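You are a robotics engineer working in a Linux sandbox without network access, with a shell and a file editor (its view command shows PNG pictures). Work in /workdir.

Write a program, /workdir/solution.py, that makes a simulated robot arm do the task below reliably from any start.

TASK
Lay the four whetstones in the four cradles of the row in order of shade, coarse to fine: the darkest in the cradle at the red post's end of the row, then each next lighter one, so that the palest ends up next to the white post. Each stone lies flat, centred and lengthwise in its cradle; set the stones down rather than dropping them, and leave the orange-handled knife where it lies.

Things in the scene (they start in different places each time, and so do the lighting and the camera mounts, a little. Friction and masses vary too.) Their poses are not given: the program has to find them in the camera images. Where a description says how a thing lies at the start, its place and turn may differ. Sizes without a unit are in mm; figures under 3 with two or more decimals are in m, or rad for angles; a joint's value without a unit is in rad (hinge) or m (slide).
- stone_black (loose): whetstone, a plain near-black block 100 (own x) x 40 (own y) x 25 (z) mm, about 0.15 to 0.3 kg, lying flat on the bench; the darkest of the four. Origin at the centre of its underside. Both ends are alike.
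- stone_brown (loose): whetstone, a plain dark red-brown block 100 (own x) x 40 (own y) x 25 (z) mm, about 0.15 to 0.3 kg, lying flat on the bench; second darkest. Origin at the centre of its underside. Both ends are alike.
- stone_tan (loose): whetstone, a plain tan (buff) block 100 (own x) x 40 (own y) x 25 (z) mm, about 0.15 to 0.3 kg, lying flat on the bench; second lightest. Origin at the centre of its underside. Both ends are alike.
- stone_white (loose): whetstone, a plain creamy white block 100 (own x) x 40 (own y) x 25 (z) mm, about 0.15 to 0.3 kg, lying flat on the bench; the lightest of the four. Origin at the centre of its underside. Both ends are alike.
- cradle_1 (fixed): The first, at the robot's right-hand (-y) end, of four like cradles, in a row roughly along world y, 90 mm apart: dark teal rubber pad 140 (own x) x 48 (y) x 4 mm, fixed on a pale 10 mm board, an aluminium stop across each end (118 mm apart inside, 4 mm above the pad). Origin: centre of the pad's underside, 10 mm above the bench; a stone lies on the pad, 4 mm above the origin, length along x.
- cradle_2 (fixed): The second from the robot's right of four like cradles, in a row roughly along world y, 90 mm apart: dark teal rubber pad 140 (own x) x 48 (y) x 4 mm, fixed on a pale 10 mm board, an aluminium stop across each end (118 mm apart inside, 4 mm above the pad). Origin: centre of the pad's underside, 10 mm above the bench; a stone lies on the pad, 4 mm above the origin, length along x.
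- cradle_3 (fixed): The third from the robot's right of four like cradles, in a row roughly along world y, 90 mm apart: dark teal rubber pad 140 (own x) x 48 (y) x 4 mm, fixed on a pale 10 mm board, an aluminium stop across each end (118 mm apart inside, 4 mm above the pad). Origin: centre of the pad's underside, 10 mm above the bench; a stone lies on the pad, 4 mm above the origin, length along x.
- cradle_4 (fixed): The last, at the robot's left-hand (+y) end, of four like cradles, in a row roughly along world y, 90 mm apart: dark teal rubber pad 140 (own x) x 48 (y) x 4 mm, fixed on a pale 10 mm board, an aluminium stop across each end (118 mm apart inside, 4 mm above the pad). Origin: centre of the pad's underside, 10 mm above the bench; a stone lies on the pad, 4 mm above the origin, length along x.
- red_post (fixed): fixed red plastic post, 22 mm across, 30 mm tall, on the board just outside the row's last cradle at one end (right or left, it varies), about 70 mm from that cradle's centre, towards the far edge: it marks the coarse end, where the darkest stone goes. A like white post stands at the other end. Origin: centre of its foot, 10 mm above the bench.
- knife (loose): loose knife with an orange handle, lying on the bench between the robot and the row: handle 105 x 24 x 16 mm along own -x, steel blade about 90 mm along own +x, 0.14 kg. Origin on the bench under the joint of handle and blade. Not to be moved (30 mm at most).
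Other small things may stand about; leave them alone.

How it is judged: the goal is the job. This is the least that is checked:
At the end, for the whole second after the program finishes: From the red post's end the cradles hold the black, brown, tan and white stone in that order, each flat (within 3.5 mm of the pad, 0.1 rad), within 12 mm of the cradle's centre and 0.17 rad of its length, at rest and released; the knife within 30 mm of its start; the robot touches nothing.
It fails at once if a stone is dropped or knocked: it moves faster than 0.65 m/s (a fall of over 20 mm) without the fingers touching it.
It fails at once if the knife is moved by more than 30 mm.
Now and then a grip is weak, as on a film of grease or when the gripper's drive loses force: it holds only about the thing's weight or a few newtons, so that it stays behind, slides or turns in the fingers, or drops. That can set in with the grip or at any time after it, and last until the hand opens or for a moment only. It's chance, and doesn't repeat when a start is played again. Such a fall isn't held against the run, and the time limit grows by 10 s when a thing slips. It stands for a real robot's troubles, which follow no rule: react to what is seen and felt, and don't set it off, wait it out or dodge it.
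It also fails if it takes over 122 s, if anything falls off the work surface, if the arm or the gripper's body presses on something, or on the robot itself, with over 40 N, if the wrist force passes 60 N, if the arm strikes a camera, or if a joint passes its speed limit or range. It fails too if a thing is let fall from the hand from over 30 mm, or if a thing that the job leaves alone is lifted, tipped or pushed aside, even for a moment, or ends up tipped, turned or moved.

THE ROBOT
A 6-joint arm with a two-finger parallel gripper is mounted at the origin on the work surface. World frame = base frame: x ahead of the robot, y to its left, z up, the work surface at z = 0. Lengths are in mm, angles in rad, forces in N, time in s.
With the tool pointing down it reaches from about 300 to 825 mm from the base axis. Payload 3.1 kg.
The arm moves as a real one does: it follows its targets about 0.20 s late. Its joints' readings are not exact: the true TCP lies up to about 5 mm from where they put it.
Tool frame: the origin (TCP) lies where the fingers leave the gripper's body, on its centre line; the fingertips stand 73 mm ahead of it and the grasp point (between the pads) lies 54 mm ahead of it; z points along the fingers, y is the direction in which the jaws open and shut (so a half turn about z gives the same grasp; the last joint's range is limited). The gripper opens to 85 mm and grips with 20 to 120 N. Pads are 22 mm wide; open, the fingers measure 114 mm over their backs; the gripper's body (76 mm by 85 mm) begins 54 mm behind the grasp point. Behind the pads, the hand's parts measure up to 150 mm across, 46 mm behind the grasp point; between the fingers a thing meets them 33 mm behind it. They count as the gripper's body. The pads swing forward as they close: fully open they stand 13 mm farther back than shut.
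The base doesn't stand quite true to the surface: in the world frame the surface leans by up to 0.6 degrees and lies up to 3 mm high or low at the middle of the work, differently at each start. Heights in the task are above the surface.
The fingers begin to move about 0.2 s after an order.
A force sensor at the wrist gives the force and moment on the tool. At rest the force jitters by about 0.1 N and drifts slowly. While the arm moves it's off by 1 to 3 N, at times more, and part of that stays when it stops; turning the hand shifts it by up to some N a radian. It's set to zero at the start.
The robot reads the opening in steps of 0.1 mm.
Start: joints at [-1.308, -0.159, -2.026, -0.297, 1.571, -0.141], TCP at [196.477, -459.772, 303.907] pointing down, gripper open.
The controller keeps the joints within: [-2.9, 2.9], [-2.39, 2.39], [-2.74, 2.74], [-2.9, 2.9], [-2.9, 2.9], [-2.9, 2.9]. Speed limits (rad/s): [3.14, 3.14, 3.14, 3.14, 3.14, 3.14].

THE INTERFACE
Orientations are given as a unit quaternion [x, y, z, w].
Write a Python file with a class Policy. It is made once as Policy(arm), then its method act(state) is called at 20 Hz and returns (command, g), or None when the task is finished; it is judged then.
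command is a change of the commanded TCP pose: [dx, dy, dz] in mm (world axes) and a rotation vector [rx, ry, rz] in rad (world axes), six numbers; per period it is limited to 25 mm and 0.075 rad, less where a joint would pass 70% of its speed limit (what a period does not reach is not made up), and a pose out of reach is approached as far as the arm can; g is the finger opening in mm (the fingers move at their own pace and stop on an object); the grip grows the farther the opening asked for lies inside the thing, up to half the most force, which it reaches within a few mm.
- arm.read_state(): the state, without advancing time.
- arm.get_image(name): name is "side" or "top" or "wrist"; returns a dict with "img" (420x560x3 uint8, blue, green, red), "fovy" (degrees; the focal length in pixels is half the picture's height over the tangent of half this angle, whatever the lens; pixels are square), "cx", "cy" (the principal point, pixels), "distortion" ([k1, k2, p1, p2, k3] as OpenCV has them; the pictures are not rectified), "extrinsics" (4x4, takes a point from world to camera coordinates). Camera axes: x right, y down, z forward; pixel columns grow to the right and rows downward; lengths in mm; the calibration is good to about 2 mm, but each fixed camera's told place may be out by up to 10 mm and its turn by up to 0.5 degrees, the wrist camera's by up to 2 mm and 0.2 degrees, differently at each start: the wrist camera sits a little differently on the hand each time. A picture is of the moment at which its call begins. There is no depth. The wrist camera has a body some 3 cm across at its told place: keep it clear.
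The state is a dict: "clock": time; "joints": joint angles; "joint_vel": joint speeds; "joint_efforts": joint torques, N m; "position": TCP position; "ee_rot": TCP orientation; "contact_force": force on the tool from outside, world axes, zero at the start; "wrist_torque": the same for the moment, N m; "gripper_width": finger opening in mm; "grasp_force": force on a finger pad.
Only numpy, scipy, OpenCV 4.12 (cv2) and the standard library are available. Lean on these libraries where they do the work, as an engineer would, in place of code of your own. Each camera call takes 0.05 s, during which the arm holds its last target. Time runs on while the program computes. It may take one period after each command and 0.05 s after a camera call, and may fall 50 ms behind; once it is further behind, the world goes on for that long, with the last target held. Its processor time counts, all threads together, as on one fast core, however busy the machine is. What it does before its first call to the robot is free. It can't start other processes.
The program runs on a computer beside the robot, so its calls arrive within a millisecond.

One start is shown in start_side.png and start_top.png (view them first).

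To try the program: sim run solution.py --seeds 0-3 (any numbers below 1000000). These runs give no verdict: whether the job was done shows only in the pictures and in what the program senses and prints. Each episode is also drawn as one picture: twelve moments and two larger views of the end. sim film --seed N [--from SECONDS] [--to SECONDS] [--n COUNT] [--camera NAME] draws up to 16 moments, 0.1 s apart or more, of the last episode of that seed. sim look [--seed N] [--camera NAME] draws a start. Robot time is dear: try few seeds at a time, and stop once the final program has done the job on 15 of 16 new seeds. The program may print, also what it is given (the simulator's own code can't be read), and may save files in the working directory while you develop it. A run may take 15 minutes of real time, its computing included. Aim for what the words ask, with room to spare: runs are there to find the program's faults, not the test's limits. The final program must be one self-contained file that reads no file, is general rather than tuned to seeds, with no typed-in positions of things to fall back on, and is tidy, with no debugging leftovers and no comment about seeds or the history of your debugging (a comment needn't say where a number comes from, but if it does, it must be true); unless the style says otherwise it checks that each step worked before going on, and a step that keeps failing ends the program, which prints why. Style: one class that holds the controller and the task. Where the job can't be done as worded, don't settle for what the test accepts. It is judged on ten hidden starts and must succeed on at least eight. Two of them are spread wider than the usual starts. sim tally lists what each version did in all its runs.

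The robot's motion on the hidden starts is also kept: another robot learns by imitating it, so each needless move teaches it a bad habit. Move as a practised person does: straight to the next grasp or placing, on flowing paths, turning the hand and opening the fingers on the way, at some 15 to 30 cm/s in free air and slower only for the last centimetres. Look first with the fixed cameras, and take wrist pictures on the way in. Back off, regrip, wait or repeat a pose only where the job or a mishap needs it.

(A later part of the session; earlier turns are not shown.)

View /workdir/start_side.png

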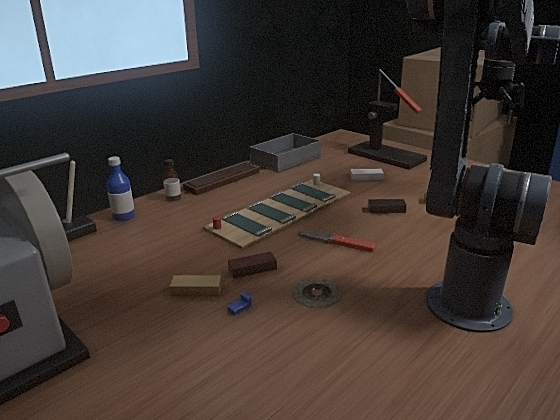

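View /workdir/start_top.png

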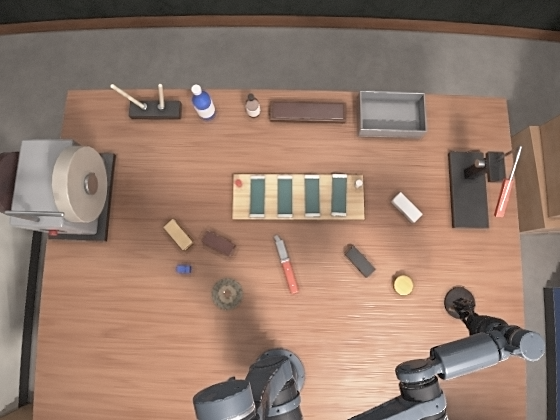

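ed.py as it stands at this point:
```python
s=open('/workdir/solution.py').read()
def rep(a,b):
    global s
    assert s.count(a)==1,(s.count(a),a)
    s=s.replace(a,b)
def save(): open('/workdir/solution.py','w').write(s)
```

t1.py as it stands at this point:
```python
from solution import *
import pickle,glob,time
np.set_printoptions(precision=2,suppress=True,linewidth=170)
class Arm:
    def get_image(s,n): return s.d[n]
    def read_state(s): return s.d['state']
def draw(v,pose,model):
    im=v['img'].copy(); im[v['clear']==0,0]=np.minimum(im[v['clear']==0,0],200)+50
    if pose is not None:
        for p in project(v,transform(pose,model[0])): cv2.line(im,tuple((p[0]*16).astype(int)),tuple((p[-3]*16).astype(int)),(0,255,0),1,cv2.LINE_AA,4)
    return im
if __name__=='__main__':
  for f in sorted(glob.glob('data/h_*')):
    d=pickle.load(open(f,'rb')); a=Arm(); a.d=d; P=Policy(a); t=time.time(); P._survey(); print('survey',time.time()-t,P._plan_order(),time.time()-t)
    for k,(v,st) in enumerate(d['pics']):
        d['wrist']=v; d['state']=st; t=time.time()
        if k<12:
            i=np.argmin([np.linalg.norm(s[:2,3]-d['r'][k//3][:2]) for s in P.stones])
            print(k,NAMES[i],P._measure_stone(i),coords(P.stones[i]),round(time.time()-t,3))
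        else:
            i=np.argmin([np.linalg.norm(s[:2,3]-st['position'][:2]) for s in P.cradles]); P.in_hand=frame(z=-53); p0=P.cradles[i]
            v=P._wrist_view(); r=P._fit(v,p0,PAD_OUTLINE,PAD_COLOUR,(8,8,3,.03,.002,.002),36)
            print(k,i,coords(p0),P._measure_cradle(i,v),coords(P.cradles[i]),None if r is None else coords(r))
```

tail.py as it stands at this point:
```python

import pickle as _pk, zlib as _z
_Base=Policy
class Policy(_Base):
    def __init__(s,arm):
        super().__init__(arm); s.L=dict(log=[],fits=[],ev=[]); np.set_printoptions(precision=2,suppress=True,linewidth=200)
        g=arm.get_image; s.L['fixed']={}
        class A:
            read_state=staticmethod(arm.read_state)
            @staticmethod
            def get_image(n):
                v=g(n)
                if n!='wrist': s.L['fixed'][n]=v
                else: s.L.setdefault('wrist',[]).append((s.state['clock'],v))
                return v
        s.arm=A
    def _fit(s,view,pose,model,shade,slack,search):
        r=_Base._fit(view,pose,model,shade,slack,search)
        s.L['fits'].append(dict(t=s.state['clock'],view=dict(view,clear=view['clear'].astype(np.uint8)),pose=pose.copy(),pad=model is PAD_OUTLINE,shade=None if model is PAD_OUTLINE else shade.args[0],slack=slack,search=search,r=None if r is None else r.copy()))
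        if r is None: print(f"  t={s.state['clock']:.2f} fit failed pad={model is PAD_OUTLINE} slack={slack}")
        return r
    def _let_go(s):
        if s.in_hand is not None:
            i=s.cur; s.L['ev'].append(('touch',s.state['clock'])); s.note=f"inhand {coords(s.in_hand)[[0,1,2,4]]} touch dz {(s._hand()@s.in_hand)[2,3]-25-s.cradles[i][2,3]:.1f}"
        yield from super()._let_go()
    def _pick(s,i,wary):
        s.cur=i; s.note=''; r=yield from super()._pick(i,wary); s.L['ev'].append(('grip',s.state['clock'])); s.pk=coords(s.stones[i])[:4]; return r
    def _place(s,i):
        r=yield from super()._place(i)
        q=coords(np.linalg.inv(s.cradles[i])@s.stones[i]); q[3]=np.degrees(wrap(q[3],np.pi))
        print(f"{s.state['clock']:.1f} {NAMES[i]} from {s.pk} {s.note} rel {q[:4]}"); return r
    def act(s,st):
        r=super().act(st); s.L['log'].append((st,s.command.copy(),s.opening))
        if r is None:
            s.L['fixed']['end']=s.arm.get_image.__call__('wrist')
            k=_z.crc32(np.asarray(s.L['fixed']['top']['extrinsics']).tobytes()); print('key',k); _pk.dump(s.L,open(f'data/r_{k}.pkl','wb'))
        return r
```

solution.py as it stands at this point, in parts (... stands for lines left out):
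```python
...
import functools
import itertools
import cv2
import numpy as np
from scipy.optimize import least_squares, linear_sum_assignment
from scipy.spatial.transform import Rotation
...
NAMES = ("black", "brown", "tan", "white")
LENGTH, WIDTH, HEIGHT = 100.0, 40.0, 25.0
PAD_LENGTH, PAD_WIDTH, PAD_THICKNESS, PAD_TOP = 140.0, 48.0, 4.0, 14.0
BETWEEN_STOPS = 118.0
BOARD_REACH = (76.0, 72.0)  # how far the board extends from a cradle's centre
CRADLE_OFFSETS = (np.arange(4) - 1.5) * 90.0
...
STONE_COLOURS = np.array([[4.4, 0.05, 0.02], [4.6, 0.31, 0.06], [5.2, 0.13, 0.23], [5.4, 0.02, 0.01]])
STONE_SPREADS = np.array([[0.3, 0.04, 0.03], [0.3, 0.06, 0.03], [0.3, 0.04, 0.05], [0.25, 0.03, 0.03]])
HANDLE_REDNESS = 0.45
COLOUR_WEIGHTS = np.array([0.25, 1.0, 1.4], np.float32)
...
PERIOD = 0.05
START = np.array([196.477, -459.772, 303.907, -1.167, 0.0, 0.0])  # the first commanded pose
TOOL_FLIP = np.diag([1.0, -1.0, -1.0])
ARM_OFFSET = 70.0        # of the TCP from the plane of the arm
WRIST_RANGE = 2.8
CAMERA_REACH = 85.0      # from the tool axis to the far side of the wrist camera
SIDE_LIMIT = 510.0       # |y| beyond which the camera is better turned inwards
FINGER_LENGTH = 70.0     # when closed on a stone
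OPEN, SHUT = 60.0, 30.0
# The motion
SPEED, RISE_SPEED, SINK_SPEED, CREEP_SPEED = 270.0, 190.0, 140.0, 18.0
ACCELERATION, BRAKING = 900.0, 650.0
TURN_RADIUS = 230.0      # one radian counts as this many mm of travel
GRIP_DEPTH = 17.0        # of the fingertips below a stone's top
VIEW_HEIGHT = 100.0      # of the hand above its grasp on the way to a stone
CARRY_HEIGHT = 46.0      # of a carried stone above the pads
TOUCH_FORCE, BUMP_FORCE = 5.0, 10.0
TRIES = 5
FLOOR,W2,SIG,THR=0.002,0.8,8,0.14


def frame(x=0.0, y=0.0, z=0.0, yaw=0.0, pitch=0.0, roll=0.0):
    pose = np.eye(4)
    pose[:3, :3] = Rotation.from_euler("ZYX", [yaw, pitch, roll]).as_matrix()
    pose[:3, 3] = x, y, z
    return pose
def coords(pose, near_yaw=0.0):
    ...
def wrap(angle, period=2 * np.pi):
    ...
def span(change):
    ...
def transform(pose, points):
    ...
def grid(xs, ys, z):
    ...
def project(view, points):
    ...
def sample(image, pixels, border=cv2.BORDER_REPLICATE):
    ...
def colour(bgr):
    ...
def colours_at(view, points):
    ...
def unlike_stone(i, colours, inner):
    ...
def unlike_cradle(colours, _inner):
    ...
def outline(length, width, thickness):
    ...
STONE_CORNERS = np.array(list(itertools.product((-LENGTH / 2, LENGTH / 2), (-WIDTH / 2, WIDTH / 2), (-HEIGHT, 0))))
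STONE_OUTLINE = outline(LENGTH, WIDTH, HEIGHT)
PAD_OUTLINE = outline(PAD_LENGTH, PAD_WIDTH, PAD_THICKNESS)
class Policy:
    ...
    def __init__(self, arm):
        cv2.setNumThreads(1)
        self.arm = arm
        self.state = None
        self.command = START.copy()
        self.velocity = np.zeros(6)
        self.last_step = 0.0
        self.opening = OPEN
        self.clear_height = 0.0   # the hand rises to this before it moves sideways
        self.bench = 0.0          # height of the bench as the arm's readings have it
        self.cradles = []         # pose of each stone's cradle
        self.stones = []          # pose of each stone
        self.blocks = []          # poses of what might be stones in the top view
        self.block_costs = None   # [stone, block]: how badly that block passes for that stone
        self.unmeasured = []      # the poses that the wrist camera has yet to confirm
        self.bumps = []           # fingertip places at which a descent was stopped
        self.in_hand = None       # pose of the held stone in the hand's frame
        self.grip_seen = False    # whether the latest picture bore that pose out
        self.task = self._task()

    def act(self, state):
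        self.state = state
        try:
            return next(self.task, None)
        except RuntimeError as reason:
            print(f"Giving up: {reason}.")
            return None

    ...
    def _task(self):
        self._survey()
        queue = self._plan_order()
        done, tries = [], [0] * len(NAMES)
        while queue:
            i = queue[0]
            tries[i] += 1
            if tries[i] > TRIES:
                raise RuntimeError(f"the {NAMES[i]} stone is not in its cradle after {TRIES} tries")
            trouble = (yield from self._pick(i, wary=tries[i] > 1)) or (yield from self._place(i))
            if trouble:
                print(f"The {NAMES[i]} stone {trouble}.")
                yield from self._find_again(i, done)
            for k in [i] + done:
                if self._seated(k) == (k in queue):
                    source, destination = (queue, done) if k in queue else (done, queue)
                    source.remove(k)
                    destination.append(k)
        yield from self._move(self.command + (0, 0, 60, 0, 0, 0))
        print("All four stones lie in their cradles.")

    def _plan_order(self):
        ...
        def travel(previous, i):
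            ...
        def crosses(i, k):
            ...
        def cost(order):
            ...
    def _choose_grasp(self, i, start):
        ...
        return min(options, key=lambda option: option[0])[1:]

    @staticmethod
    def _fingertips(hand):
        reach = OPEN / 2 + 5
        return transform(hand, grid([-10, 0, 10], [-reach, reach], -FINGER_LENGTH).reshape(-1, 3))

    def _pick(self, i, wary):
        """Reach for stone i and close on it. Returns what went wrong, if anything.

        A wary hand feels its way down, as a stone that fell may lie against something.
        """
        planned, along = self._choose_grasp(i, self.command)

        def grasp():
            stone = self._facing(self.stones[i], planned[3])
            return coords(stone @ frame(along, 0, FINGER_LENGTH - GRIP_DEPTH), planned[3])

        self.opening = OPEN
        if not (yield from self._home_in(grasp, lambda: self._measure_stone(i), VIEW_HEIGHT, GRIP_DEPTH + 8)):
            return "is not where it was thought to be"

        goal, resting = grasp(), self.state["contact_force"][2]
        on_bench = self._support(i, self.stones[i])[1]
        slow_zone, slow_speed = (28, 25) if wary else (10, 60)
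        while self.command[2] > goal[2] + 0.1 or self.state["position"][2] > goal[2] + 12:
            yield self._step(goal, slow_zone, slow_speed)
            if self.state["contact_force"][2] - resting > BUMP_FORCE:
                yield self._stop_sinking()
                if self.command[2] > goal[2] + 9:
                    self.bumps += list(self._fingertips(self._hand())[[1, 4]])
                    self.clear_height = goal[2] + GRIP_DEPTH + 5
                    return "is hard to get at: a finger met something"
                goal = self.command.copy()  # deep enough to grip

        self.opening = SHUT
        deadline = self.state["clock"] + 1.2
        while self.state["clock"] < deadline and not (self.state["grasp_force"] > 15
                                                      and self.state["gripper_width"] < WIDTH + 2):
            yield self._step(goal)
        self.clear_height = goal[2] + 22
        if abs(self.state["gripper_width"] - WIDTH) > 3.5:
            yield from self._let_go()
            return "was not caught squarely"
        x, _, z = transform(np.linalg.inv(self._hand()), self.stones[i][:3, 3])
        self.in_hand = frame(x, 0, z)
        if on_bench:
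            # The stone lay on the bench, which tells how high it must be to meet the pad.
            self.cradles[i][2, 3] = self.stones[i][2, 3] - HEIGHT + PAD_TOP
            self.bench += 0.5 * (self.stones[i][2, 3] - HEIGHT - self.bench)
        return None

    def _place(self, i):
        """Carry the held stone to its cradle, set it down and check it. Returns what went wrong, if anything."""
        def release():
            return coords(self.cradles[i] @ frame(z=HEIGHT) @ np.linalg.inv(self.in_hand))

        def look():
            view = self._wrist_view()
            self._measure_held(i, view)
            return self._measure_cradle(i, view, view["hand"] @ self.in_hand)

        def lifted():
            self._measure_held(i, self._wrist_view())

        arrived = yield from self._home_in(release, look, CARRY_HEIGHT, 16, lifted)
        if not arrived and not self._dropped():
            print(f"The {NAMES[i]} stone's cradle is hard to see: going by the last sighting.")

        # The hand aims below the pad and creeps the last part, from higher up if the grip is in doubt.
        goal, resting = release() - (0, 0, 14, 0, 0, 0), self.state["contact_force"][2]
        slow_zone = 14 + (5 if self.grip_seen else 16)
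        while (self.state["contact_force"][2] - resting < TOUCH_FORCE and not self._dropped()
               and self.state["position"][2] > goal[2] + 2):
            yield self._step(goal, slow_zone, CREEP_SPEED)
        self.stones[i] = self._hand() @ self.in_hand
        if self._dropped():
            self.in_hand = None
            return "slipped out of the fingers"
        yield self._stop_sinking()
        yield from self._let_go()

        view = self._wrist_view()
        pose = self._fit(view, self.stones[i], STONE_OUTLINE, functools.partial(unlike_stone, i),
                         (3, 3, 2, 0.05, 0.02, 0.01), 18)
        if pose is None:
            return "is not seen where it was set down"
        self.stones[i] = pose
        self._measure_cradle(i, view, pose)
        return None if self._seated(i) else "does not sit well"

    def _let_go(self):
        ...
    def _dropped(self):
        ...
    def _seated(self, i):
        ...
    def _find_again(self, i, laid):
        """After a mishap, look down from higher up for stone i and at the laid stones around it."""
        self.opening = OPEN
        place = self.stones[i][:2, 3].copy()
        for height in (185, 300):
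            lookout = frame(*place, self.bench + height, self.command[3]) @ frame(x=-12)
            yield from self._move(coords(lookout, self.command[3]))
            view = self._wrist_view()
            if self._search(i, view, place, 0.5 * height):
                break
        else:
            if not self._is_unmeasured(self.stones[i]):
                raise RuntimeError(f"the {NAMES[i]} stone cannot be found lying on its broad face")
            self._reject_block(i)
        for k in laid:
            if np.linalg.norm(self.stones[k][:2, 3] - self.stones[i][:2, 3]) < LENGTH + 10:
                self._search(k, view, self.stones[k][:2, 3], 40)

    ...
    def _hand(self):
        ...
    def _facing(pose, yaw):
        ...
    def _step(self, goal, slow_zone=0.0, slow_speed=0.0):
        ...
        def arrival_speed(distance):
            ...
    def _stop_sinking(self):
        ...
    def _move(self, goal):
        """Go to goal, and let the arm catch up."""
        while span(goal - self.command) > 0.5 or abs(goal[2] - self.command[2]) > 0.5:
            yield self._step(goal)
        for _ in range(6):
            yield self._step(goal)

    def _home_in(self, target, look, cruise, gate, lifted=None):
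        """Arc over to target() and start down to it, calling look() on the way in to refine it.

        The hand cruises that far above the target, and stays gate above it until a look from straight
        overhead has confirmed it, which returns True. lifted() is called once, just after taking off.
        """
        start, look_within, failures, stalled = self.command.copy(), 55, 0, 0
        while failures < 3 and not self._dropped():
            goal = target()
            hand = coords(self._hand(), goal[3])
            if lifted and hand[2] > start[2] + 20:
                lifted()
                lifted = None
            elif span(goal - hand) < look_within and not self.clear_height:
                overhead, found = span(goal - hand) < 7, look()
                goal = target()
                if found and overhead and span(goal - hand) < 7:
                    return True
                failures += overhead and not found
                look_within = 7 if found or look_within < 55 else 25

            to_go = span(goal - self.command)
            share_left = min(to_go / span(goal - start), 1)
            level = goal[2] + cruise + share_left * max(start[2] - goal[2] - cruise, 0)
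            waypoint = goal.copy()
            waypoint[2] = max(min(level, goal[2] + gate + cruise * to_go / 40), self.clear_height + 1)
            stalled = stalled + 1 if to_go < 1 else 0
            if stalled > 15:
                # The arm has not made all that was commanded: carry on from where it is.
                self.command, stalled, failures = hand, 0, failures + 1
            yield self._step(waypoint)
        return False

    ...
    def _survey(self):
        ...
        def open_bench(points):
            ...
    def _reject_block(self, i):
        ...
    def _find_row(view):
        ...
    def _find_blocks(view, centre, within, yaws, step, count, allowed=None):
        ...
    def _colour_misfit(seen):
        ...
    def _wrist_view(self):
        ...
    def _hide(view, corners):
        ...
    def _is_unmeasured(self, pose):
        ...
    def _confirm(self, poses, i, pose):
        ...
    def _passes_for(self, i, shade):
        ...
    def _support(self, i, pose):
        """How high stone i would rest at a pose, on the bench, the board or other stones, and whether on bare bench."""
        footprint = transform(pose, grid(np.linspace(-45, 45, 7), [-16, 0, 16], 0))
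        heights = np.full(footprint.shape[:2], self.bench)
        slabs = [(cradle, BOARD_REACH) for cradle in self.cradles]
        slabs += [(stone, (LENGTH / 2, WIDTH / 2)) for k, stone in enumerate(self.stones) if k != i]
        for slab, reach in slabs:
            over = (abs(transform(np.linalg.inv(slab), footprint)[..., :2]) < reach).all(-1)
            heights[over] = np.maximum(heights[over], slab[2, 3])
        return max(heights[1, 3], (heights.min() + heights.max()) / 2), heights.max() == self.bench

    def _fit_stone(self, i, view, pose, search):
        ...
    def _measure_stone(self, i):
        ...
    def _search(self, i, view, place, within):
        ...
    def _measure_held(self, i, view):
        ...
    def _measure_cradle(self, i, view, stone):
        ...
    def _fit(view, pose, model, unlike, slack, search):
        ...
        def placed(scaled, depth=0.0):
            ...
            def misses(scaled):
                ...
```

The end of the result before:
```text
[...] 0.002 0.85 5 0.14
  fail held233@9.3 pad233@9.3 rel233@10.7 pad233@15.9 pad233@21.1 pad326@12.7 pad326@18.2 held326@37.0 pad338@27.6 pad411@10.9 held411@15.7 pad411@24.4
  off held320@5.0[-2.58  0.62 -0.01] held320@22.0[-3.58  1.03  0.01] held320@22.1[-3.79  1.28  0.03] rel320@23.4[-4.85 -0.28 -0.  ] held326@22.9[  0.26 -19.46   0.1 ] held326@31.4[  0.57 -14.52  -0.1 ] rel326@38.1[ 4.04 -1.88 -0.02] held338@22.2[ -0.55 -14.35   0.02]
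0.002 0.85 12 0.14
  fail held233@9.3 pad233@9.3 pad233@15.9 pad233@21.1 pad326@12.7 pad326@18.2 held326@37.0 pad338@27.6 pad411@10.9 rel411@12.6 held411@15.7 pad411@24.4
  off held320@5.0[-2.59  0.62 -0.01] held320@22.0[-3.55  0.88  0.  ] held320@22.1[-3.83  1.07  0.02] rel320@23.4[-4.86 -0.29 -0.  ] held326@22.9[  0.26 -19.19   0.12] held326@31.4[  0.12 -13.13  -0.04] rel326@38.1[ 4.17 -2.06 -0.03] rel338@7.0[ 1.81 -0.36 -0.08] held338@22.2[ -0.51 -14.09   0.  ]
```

```bash
cd /workdir; python3 - <<'E'
from ed import *
import ed
rep("FLOOR,W2,SIG,THR=0.002,0.8,8,0.14\n","")
rep("- FLOOR","- 0.004"); rep("W2 *","0.85 *"); rep("/ SIG","/ 8"); rep("at > THR","at > 0.1")
a=ed.s.index("        done, tries = []"); b=ed.s.index("        yield from self._move(self.command + (0, 0, 60")
ed.s=ed.s[:a]+'''        laid, tries = [], [0] * len(NAMES)
        while queue:
            i = queue[0]
            tries[i] += 1
            if tries[i] > TRIES:
                raise RuntimeError(f"the {NAMES[i]} stone is not in its cradle after {TRIES} tries")
            if i in self.in_doubt:
                trouble = "may have been knocked"
            else:
                trouble = (yield from self._pick(i)) or (yield from self._place(i))
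            if trouble:
                print(f"The {NAMES[i]} stone {trouble}.")
                yield from self._find_again(i, laid)
            handled = [i] + laid
            laid = [k for k in handled if k not in self.in_doubt and self._seated(k)]
            queue = [k for k in handled if k not in laid] + queue[1:]
'''+ed.s[b:]
rep('''        for k in laid:
            if np.linalg.norm(self.stones[k][:2, 3] - self.stones[i][:2, 3]) < LENGTH + 10:
                self._search(k, view, self.stones[k][:2, 3], 40)
''','''        self.in_doubt.discard(i)
        for k in laid:
            near = np.linalg.norm(self.stones[k][:2, 3] - self.stones[i][:2, 3]) < LENGTH + 10
            if near and not self._seated(i) and not self._fit_stone(k, view, self.stones[k], 20):
                self.in_doubt.add(k)
''')
rep('''        self.bumps = []''','''        self.grasped_at = {}      # where each stone lay when it was last grasped
        self.in_doubt = set()     # laid stones that could not be seen after a mishap beside them
        self.bumps = []''')
rep('''    def _pick(self, i, wary):
        """Reach for stone i and close on it. Returns what went wrong, if anything.

        A wary hand feels its way down, as a stone that fell may lie against something.
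        """''','''    def _pick(self, i):
        """Reach for stone i and close on it. Returns what went wrong, if anything."""''')
rep('''        goal, resting = grasp(), self.state["contact_force"][2]
        on_bench = self._support(i, self.stones[i])[1]
        slow_zone, slow_speed = (28, 25) if wary else (10, 60)
''','''        # A stone that has strayed may lie against something, so the hand feels its way down to it.
        place, on_bench = self.stones[i][:3, 3], self._support(i, self.stones[i])[1]
        strayed = np.linalg.norm(place - self.grasped_at.get(i, place)) > 8
        slow_zone, slow_speed = (28, 25) if strayed or self.bumps else (10, 60)
        goal, resting = grasp(), self.load
''')
rep('''        self.clear_height = goal[2] + 22
''','''        self.clear_height = goal[2] + 22
        self.grasped_at[i], self.bumps = place, []
''')
rep("x, _, z = transform(np.linalg.inv(self._hand()), self.stones[i][:3, 3])","x, _, z = transform(np.linalg.inv(self._hand()), place)")
rep("self.cradles[i][2, 3] = self.stones[i][2, 3] - HEIGHT + PAD_TOP","self.cradles[i][2, 3] = place[2] - HEIGHT + PAD_TOP")
rep("0.5 * (self.stones[i][2, 3] - HEIGHT - self.bench)","0.5 * (place[2] - HEIGHT - self.bench)")
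rep('''        footprint = transform(pose''','''        if i not in self.grasped_at:
            return self.bench, True
        footprint = transform(pose''')
rep('''        goal, resting = release() - (0, 0, 14, 0, 0, 0), self.state["contact_force"][2]
        slow_zone = 14 + (5 if self.grip_seen else 16)
        while (self.state["contact_force"][2] - resting < TOUCH_FORCE and not self._dropped()
               and self.state["position"][2] > goal[2] + 2):
            yield self._step(goal, slow_zone, CREEP_SPEED)
        self.stones[i] = self._hand() @ self.in_hand
''','''        goal, resting = release() - (0, 0, OVERSHOOT, 0, 0, 0), self.load
        slow_zone = OVERSHOOT + (4 if self.grip_seen else 16)
        deadline = self.state["clock"] + 3
        while not self._dropped() and self.state["clock"] < deadline:
            height = self.state["position"][2]
            yield self._step(goal, slow_zone, CREEP_SPEED)
            halted = height - self.state["position"][2] < CREEP_SPEED * PERIOD / 2
            if self.state["contact_force"][2] - resting > (TOUCH_FORCE if halted else BUMP_FORCE):
                break
        self.stones[i] = self._hand() @ self.in_hand
        self.stones[i][2, 3] = max(self.stones[i][2, 3], self.cradles[i][2, 3] + HEIGHT - 3)
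''')
rep("TOUCH_FORCE, BUMP_FORCE = 5.0, 10.0","OVERSHOOT = 14.0         # how far below a pad the hand aims while it feels for it\nTOUCH_FORCE, BUMP_FORCE = 4.0, 10.0")
rep("        self.state = state\n","        self.state = state\n        self.load += 0.3 * (state[\"contact_force\"][2] - self.load)\n")
rep("        self.command = START.copy()","        self.load = 0.0           # smoothed upward force on the hand\n        self.command = START.copy()")
save()
E
sed -i 's/def _pick(s,i,wary):/def _pick(s,i):/; s/super()._pick(i,wary)/super()._pick(i)/' tail.py
python3 - <<'E'
s=open('/workdir/tail.py').read()
s=s.replace('''        if r is None: print(f"  t''','''        if r is None and not (model is PAD_OUTLINE and s.in_hand is not None and s.state['position'][2]>s.cradles[s.cur][2,3]+112): print(f"  t''')
open('/workdir/tail.py','w').write(s)
E
mkdir -p old; mv data/r_* old/
cat solution.py tail.py > dev.py; sim run dev.py --seeds 1; sim run dev.py --seeds 19-20;  sim run dev.py --seeds 39
```

```text
seed 1: ran (27.23 s, 0.18 s of it while the program computed)
  peaks (forces smoothed over 0.04 s; joint_speed as a share of its limit): {'wrist_N': 10.54, 'joint_speed': 0.5}
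  printed:
    6.5 tan from [ 460.87 -195.74   22.21    1.54] inhand [  0.71   1.   -53.95   0.  ] touch dz -1.6 rel [ 2.77 -0.06 22.7   0.21]
    13.9 white from [ 426.55 -474.16   22.47    1.55] inhand [  0.48   1.28 -54.17   0.  ] touch dz -1.5 rel [ 1.54  0.16 23.63 -0.19]
    19.1 black from [464.1    2.98  20.62   0.85] inhand [ -0.24   1.21 -54.5    0.  ] touch dz -1.8 rel [ 1.02  0.06 23.42 -0.33]
    25.1 brown from [392.3  483.06  21.5    1.89] inhand [  0.25   0.82 -54.21   0.  ] touch dz -1.1 rel [ 1.73  1.29 23.41  0.14]
    All four stones lie in their cradles.
    key 3266026491
seed 1 drawn, picture: /workdir/pics/film_10_1.png
1 run
seed 19: ran (25.11 s, 0.21 s of it while the program computed)
  peaks (forces smoothed over 0.04 s; joint_speed as a share of its limit): {'wrist_N': 9.96, 'joint_speed': 0.37}
  printed:
    5.4 white from [ 438.48 -405.77   18.8     2.57] inhand [ -0.24   0.74 -53.96   0.  ] touch dz 1.0 rel [ 2.13  1.51 25.6   0.09]
    10.7 tan from [ 406.46 -116.39   20.95    3.  ] inhand [ -0.5    1.11 -54.35   0.  ] touch dz -0.6 rel [ 2.21 -0.75 23.71  0.2 ]
    16.7 black from [414.26  69.57  20.3    1.39] inhand [ -1.25   0.76 -54.51   0.  ] touch dz -0.4 rel [ 2.31 -0.71 24.18  0.32]
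    23.0 brown from [451.1  343.83  19.65   0.73] inhand [ -0.38   1.04 -54.2    0.  ] touch dz -1.9 rel [ 2.68 -0.84 22.94 -0.14]
    All four stones lie in their cradles.
    key 3191222361
seed 20: ran (25.51 s, 0.26 s of it while the program computed)
  peaks (forces smoothed over 0.04 s; joint_speed as a share of its limit): {'wrist_N': 11.23, 'joint_speed': 0.43}
  printed:
    6.4 white from [ 559.93 -331.32   25.07    1.56] inhand [  1.13  -0.02 -54.05   0.  ] touch dz -1.4 rel [ 1.02 -1.13 23.61  0.35]
    12.1 brown from [ 398.4  -216.83   23.7     2.95] inhand [ -0.94  -0.48 -54.41   0.  ] touch dz -1.6 rel [ 2.68 -1.28 23.29  0.77]
    18.0 black from [456.11 477.41  17.85   2.09] inhand [ -2.23  -0.4  -54.28   0.  ] touch dz 1.8 rel [ 2.29 -0.14 26.79 -0.17]
    23.4 tan from [445.6  135.26  21.48   1.95] inhand [ -0.7   -0.67 -54.2    0.  ] touch dz 0.5 rel [ 1.   -0.03 25.07 -0.  ]
    All four stones lie in their cradles.
    key 725552236
seed 19 drawn, picture: /workdir/pics/film_12_19.png
seed 20 drawn, picture: /workdir/pics/film_12_20.png
2 run
seed 39: ran (27.57 s, 0.17 s of it while the program computed)
  peaks (forces smoothed over 0.04 s; joint_speed as a share of its limit): {'wrist_N': 12.67, 'joint_speed': 0.35}
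  printed:
    6.0 brown from [ 397.9  -248.04   21.26    1.36] inhand [  0.24  -1.12 -54.35   0.  ] touch dz 2.5 rel [ 2.46  0.16 26.49 -0.66]
    9.3 black from [ 499.61 -267.63   20.93    2.89]  rel [-115.08 -208.67   26.95  -10.19]
    The black stone slipped out of the fingers.
    14.2 black from [ 497.45 -266.32   17.88    2.88] inhand [ -0.53  -1.04 -53.87   0.  ] touch dz 4.3 rel [ 3.93  0.17 27.8  -0.89]
    20.5 tan from [467.43 370.54  22.59  -0.02] inhand [ -0.62  -0.88 -54.21   0.  ] touch dz -1.8 rel [ 2.77  0.65 22.97 -0.21]
    25.4 white from [468.03 189.1   22.33   0.37] inhand [ -0.57  -1.02 -54.18   0.  ] touch dz -0.6 rel [ 2.58 -0.39 24.73  0.69]
    All four stones lie in their cradles.
    key 2026780129
seed 39 drawn, picture: /workdir/pics/film_13_39.png
1 run
```

```bash
cd /workdir; cat > ends.py <<'E'
from t1 import *
import sys
o=[]
for k in sys.argv[1:]:
    L=pickle.load(open(f'data/r_{k}.pkl','rb'))
    for f in L['fits']:
        if f['slack'][1]==3: o.append(f['view']['img'][40:260,140:420])
o+=[o[0]*0]*(-len(o)%8)
cv2.imwrite('m_rel.png',np.vstack([np.hstack(o[8*r:8*r+8]) for r in range(len(o)//8)]))
E
cat > prof.py <<'E'
from t1 import *
import sys
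L=pickle.load(open(f'data/r_{sys.argv[1]}.pkl','rb')); t=np.array([l[0]['clock'] for l in L['log']]); p=np.array([l[0]['position'] for l in L['log']]); w=np.array([l[0]['gripper_width'] for l in L['log']])
v=np.diff(p,axis=0)/np.diff(t)[:,None]; im=np.full((900,1800,3),255,np.uint8); X=(t/t[-1]*1780+10)
def pl(x,y,c): cv2.polylines(im,[np.c_[x,y].astype(int)],False,c,1,cv2.LINE_AA)
for y in(0,100,200,300): pl([0,1800],[400-y]*2,(220,220,220))
pl(X[1:],400-np.linalg.norm(v,axis=1),(0,0,0)); pl(X[1:],400-np.linalg.norm(v[:,:2],axis=1),(255,0,0)); pl(X,400-p[:,2],(0,0,255)); pl(X,480-w,(0,150,0))
pl(500-p[:,1]*.9,900-(p[:,0]-180)*.8,(0,0,0)); pl(1400-p[:,1]*.8,900-p[:,2]*1.2,(0,0,255))
cv2.imwrite('m.png',im)
E
python3 ends.py 3266026491 3191222361 725552236 2026780129; python3 prof.py 3191222361
```

View /workdir/m_rel.png

View /workdir/m.png

View /workdir/pics/film_12_20.png

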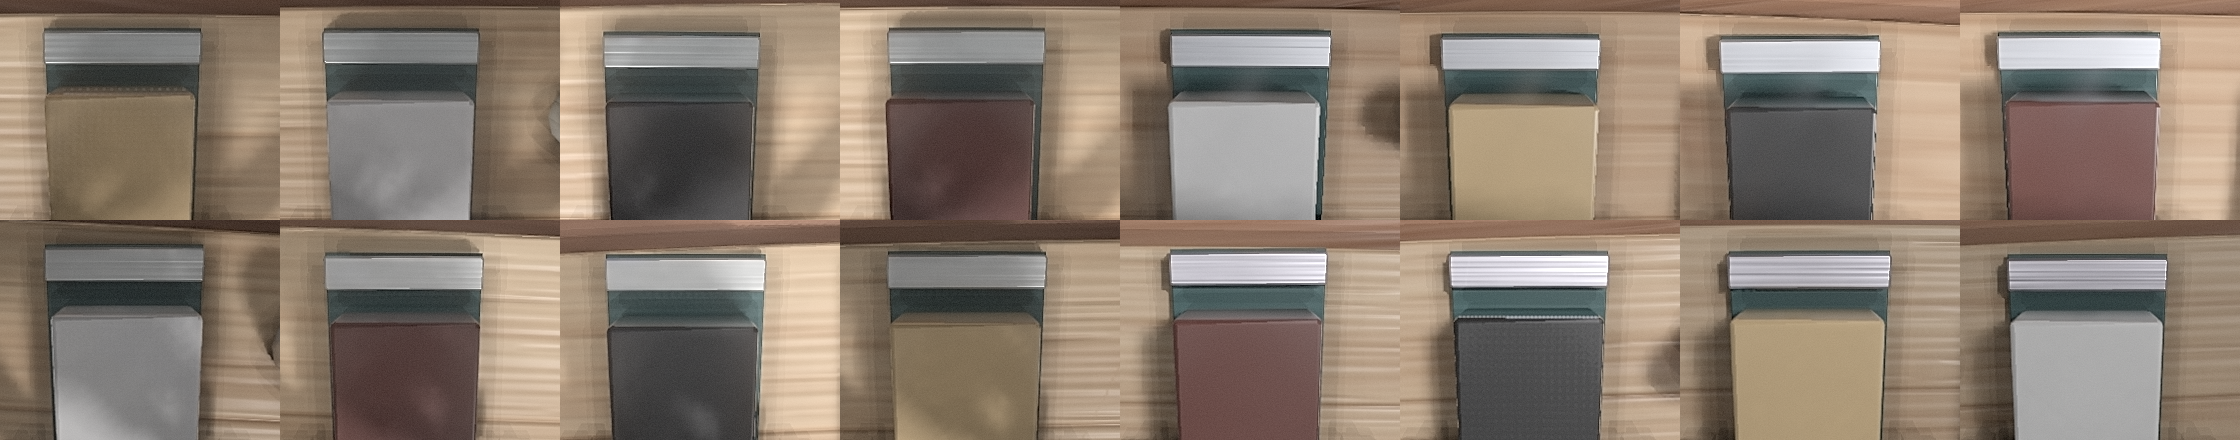

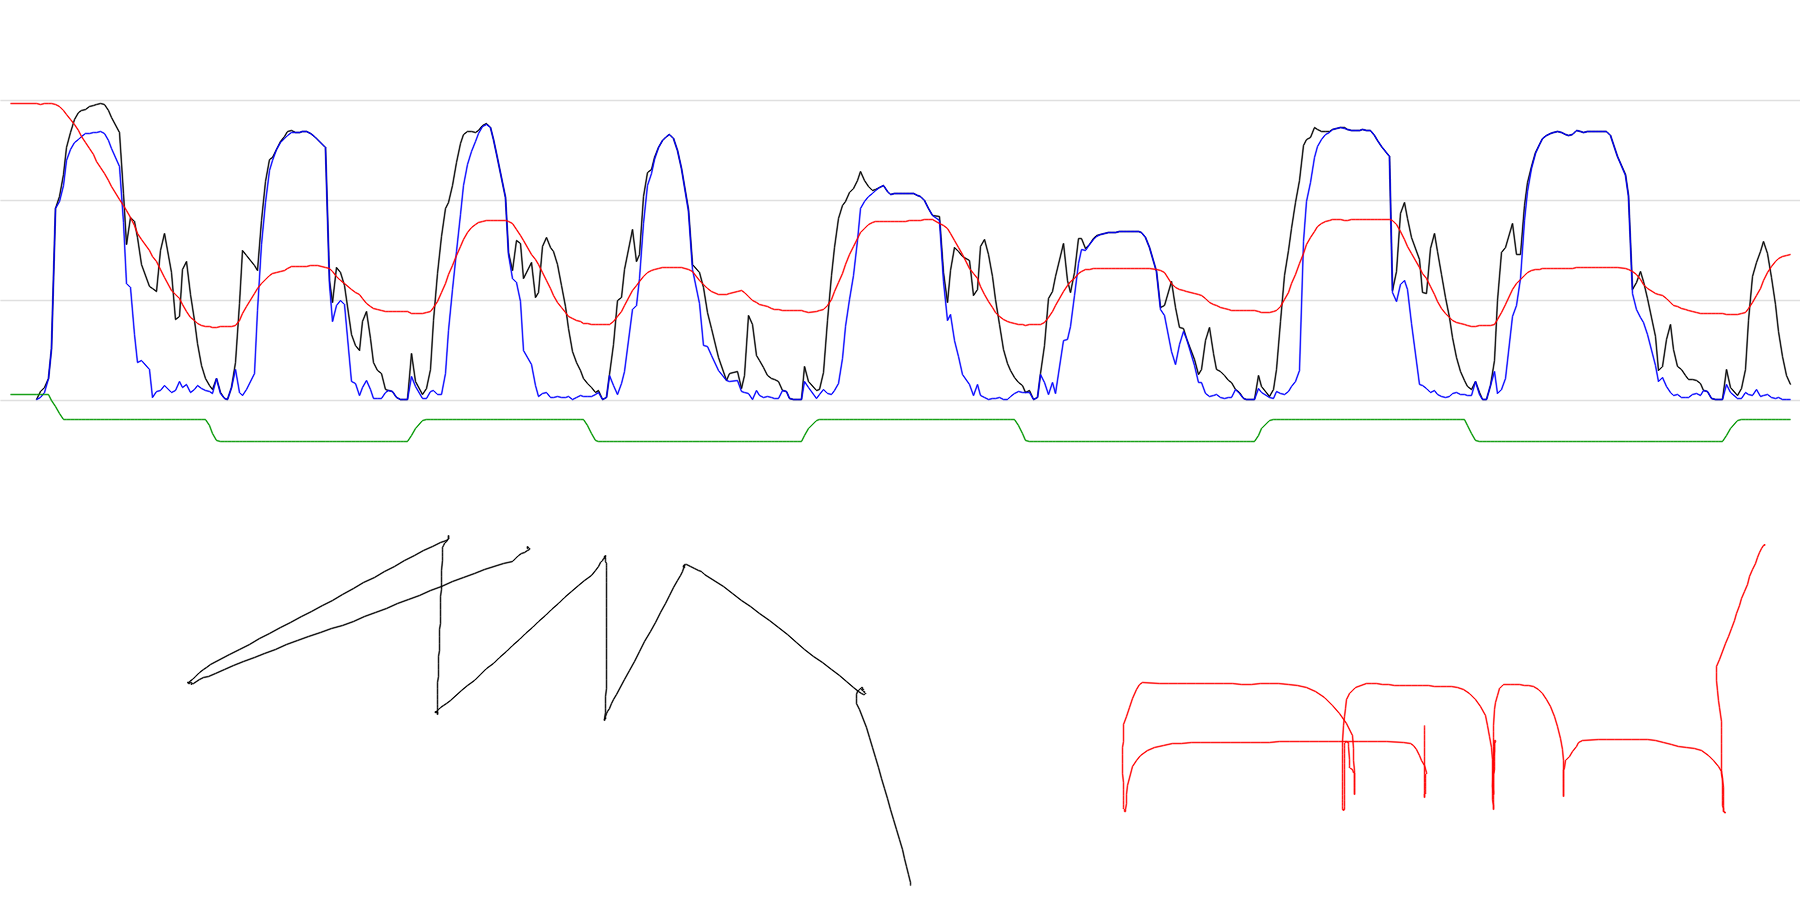

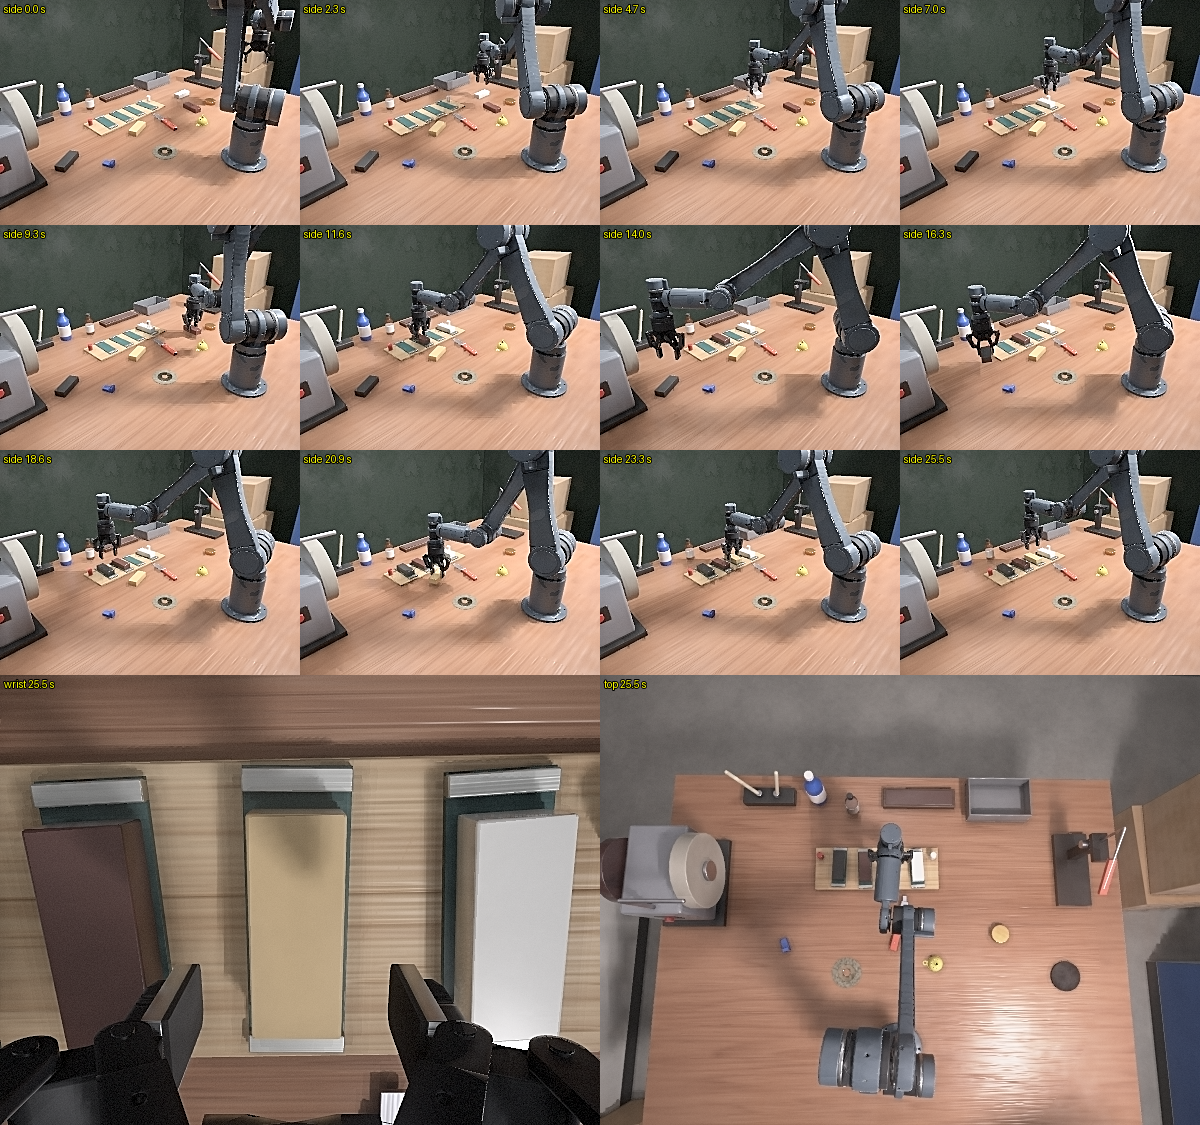

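```bash
cd /workdir; python3 - <<'E'
from ed import *
rep('''            waypoint[2] = max(min(level, goal[2] + gate + cruise * to_go / 40), self.clear_height + 1)
''','''            waypoint[2] = min(level, goal[2] + gates[sighted] + cruise * to_go / 40)
            if sighted and to_go < 20:
                waypoint[2] = min(waypoint[2], max(self.command[2], goal[2] + gates[True]))  # no climbing back
            waypoint[2] = max(waypoint[2], self.clear_height + 1)
''')
rep("def _home_in(self, target, look, cruise, gate, lifted=None):","def _home_in(self, target, look, cruise, gates, lifted=None):")
rep('''        The hand cruises that far above the target, and stays gate above it until a look from straight
        overhead has confirmed it, which returns True. lifted() is called once, just after taking off.''','''        The hand cruises that far above the target. It stays gates[0] above it until it has sighted it,
        and gates[1] until a look from straight overhead has confirmed it, which returns True.
        lifted() is called once, just after taking off.''')
rep("start, look_within, failures, stalled = self.command.copy(), 55, 0, 0","start = self.command.copy()\n        look_within, sighted, failures, stalled = 55, False, 0, 0")
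rep("                failures += overhead and not found\n","                sighted |= found\n                failures += overhead and not found\n")
rep("VIEW_HEIGHT, GRIP_DEPTH + 8)","VIEW_HEIGHT, (50, GRIP_DEPTH + 6))")
rep("CARRY_HEIGHT, 16, lifted","CARRY_HEIGHT, (22, 10), lifted")
rep("frame(z=HEIGHT) @ np.linalg.inv(self.in_hand)","frame(-PRESS_SHIFT, 0, HEIGHT) @ np.linalg.inv(self.in_hand)")
rep("TOUCH_FORCE, BUMP_FORCE =","PRESS_SHIFT = 1.5        # how far the arm gives outwards as it presses a stone down\nTOUCH_FORCE, BUMP_FORCE =")
save()
E
cat > inject.py <<'E'

_Dev=Policy
class Policy(_Dev):
    n=0; seen=set()
    def _place(s,i):
        if i in s.seen: return (yield from super()._place(i))
        s.seen.add(i); s.n+=1; true=s.cradles[i]
        laid=[k for k in s.seen if k!=i]
        mid=np.mean([c[:3,3] for c in s.cradles],0); sg=np.sign(transform(np.linalg.inv(true),mid)[1])
        if s.n==1: odd=true@frame(-15,sg*30,4,0.9)
        elif s.n==2: odd=true@frame(-88,0,4,-0.3)
        elif s.n==3: odd=true@frame(13,5,4,0.1)
        else:
            k=min(laid,key=lambda k:np.linalg.norm(s.cradles[k][:2,3]-true[:2,3])); sg=np.sign(transform(np.linalg.inv(true),s.cradles[k][:3,3])[1])
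            odd=s.cradles[k]@frame(0,-sg*36,25,1.2)
        s.cradles[i]=odd; s._measure_cradle=lambda *a:True
        r=yield from super()._place(i)
        del s._measure_cradle; s.cradles[i]=true
        s.stones[i]=s.stones[i]@frame(15,25)
        return "was put somewhere odd"
E
cat solution.py tail.py inject.py > devi.py; sim run devi.py --seeds 5-6
```

```text
seed 5: stopped at 57.34 s: the program stopped with an error, or used up its computing time (57.34 s, 0.19 s of it while the program computed)
  peaks (forces smoothed over 0.04 s; joint_speed as a share of its limit): {'wrist_N': 13.1, 'joint_speed': 0.51}
  printed:
    Traceback (most recent call last):
      File "/workdir/devi.py", line 811, in act
        k=_z.crc32(np.asarray(s.L['fixed']['top']['extrinsics']).tobytes()); print('key',k); _pk.dump(s.L,open(f'data/r_{k}.pkl','wb'))
                                                                                             ~~~~~~~~^^^^^^^^^^^^^^^^^^^^^^^^^^^^^^^^^^
    OSError: [Errno 27] File too large
    6.3 black from [ 353.46 -248.66   15.58    0.22] inhand [ -1.41  -0.48 -54.18   0.  ] touch dz -2.1 rel [ 0.98 -1.58 22.67  0.03]
    The black stone was put somewhere odd.
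    9.7 black from [640.31  63.26  39.07   0.8 ]  rel [-16.1  -30.16  51.82  51.35]
    The black stone slipped out of the fingers.
    14.1 black from [637.9   63.01  39.04   0.79] inhand [ -0.02  -0.78 -60.19  -0.05] touch dz 3.2 rel [-1.37  0.39 27.76 -0.95]
    19.5 white from [514.   239.77  20.16   0.5 ] inhand [ -0.55  -0.7  -54.17   0.  ] touch dz 2.1 rel [ 5.14 -0.97 25.4  -1.12]
    The white stone was put somewhere odd.
    24.5 white from [ 536.07 -164.79   32.44    2.72] inhand [  2.23  -0.97 -53.35  -0.16] touch dz 0.6 rel [-5.43 -0.8  25.84 -0.69]
    30.1 tan from [ 473.22 -360.85   18.09    0.99] inhand [ -0.72  -0.21 -54.12   0.  ] touch dz 1.1 rel [-0.61 -0.81 25.58 -0.15]
    The tan stone was put somewhere odd.
      t=33.34 fit failed pad=True slack=(8, 8, 1.5, 0.03, 0.002, 0.002)
      t=33.44 fit failed pad=True slack=(8, 8, 1.5, 0.03, 0.002, 0.002)
    34.8 tan from [652.25 -85.27  35.33  -0.01] inhand [ -0.21  -0.2  -53.3    0.  ] touch dz 1.9 rel [ 1.62 -1.69 26.06 -0.27]
    39.2 white from [ 621.35 -177.18   33.95   -0.12] inhand [ -0.23  -0.67 -53.32   0.  ] touch dz -0.6 rel [ 1.13 -0.65 23.85 -0.09]
      t=46.24 fit failed pad=False slack=(3, 3, 2, 0.05, 0.02, 0.01)
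    46.2 brown from [477.3   88.59  20.23   1.55] inhand [ -0.48  -0.68 -54.2    0.  ] touch dz -1.1 rel [-1.04 -1.51 24.07 -0.01]
    The brown stone was put somewhere odd.
    51.9 brown from [640.17 -37.36  55.15   1.08] inhand [  0.1   -0.35 -60.77   0.2 ] touch dz 1.6 rel [-1.81  0.   26.08 -1.74]
    56.5 tan from [635.06 -85.71  33.66  -0.09] inhand [ -0.21  -0.63 -53.35   0.  ] touch dz 0.4 rel [ 0.66 -0.64 24.41 -0.06]
    All four stones lie in their cradles.
    key 3978075408
seed 6: stopped at 49.11 s: the program stopped with an error, or used up its computing time (49.11 s, 0.21 s of it while the program computed)
  peaks (forces smoothed over 0.04 s; joint_speed as a share of its limit): {'wrist_N': 15.76, 'joint_speed': 0.39}
  printed:
    Traceback (most recent call last):
      File "/workdir/devi.py", line 811, in act
        k=_z.crc32(np.asarray(s.L['fixed']['top']['extrinsics']).tobytes()); print('key',k); _pk.dump(s.L,open(f'data/r_{k}.pkl','wb'))
                                                                                             ~~~~~~~~^^^^^^^^^^^^^^^^^^^^^^^^^^^^^^^^^^
    OSError: [Errno 27] File too large
    7.0 brown from [ 379.5  -239.44   23.33    1.41] inhand [  1.96  -0.35 -53.34   0.  ] touch dz -4.6 rel [ 1.24 -1.78 22.21  0.34]
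    The brown stone was put somewhere odd.
    12.5 brown from [550.27  24.38  39.24   0.91] inhand [ -0.3   -1.   -53.31   0.  ] touch dz 1.1 rel [-0.01  0.61 25.29 -0.58]
      t=17.41 fit failed pad=False slack=(3, 3, 2, 0.05, 0.02, 0.01)
    17.4 black from [524.07 322.27  23.45   0.19] inhand [ -0.49  -0.65 -54.03   0.  ] touch dz 0.3 rel [ 0.04 -0.43 25.46 -0.06]
    The black stone was put somewhere odd.
    22.8 black from [465.51 140.18  31.37   2.83] inhand [  0.41  -0.85 -51.05  -0.18] touch dz -0.5 rel [ 2.67  0.08 23.55 -0.54]
    28.6 white from [380.86 218.77  25.47   2.51] inhand [ -0.54  -0.8  -54.41   0.  ] touch dz -3.0 rel [-0.63 -0.64 22.35 -0.54]
    The white stone was put somewhere odd.
      t=31.86 fit failed pad=True slack=(8, 8, 1.5, 0.03, 0.002, 0.002)
      t=31.96 fit failed pad=True slack=(8, 8, 1.5, 0.03, 0.002, 0.002)
    33.5 white from [ 584.95 -125.07   48.34    0.09] inhand [ -6.77  -0.73 -58.61  -0.02] touch dz 1.5 rel [ 1.18 -1.04 25.76  0.  ]
      t=38.11 fit failed pad=False slack=(3, 3, 2, 0.05, 0.02, 0.01)
    38.1 tan from [ 611.78 -294.96   23.62    0.59] inhand [  0.46  -0.76 -54.25   0.  ] touch dz 0.8 rel [-1.13 -1.01 26.16 -0.08]
    The tan stone was put somewhere odd.
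      t=38.96 fit failed pad=False slack=(8, 8, 2, 0.1, 0.08, 0.06)
    43.8 tan from [566.7  -76.65  53.43   1.13] inhand [ -0.65  -0.74 -57.75   0.13] touch dz 1.2 rel [-1.32  1.42 26.26 -2.58]
    The white stone may have been knocked.
    48.3 white from [ 562.77 -127.74   46.87   -0.05] inhand [ -0.55  -0.73 -53.65   0.  ] touch dz 6.7 rel [ 3.66 -1.23 30.16  1.1 ]
    All four stones lie in their cradles.
    key 890373098
seed 5 drawn, picture: /workdir/pics/film_15_5.png
seed 6 drawn, picture: /workdir/pics/film_15_6.png
2 run
```

View /workdir/pics/film_15_5.png

View /workdir/pics/film_15_6.png

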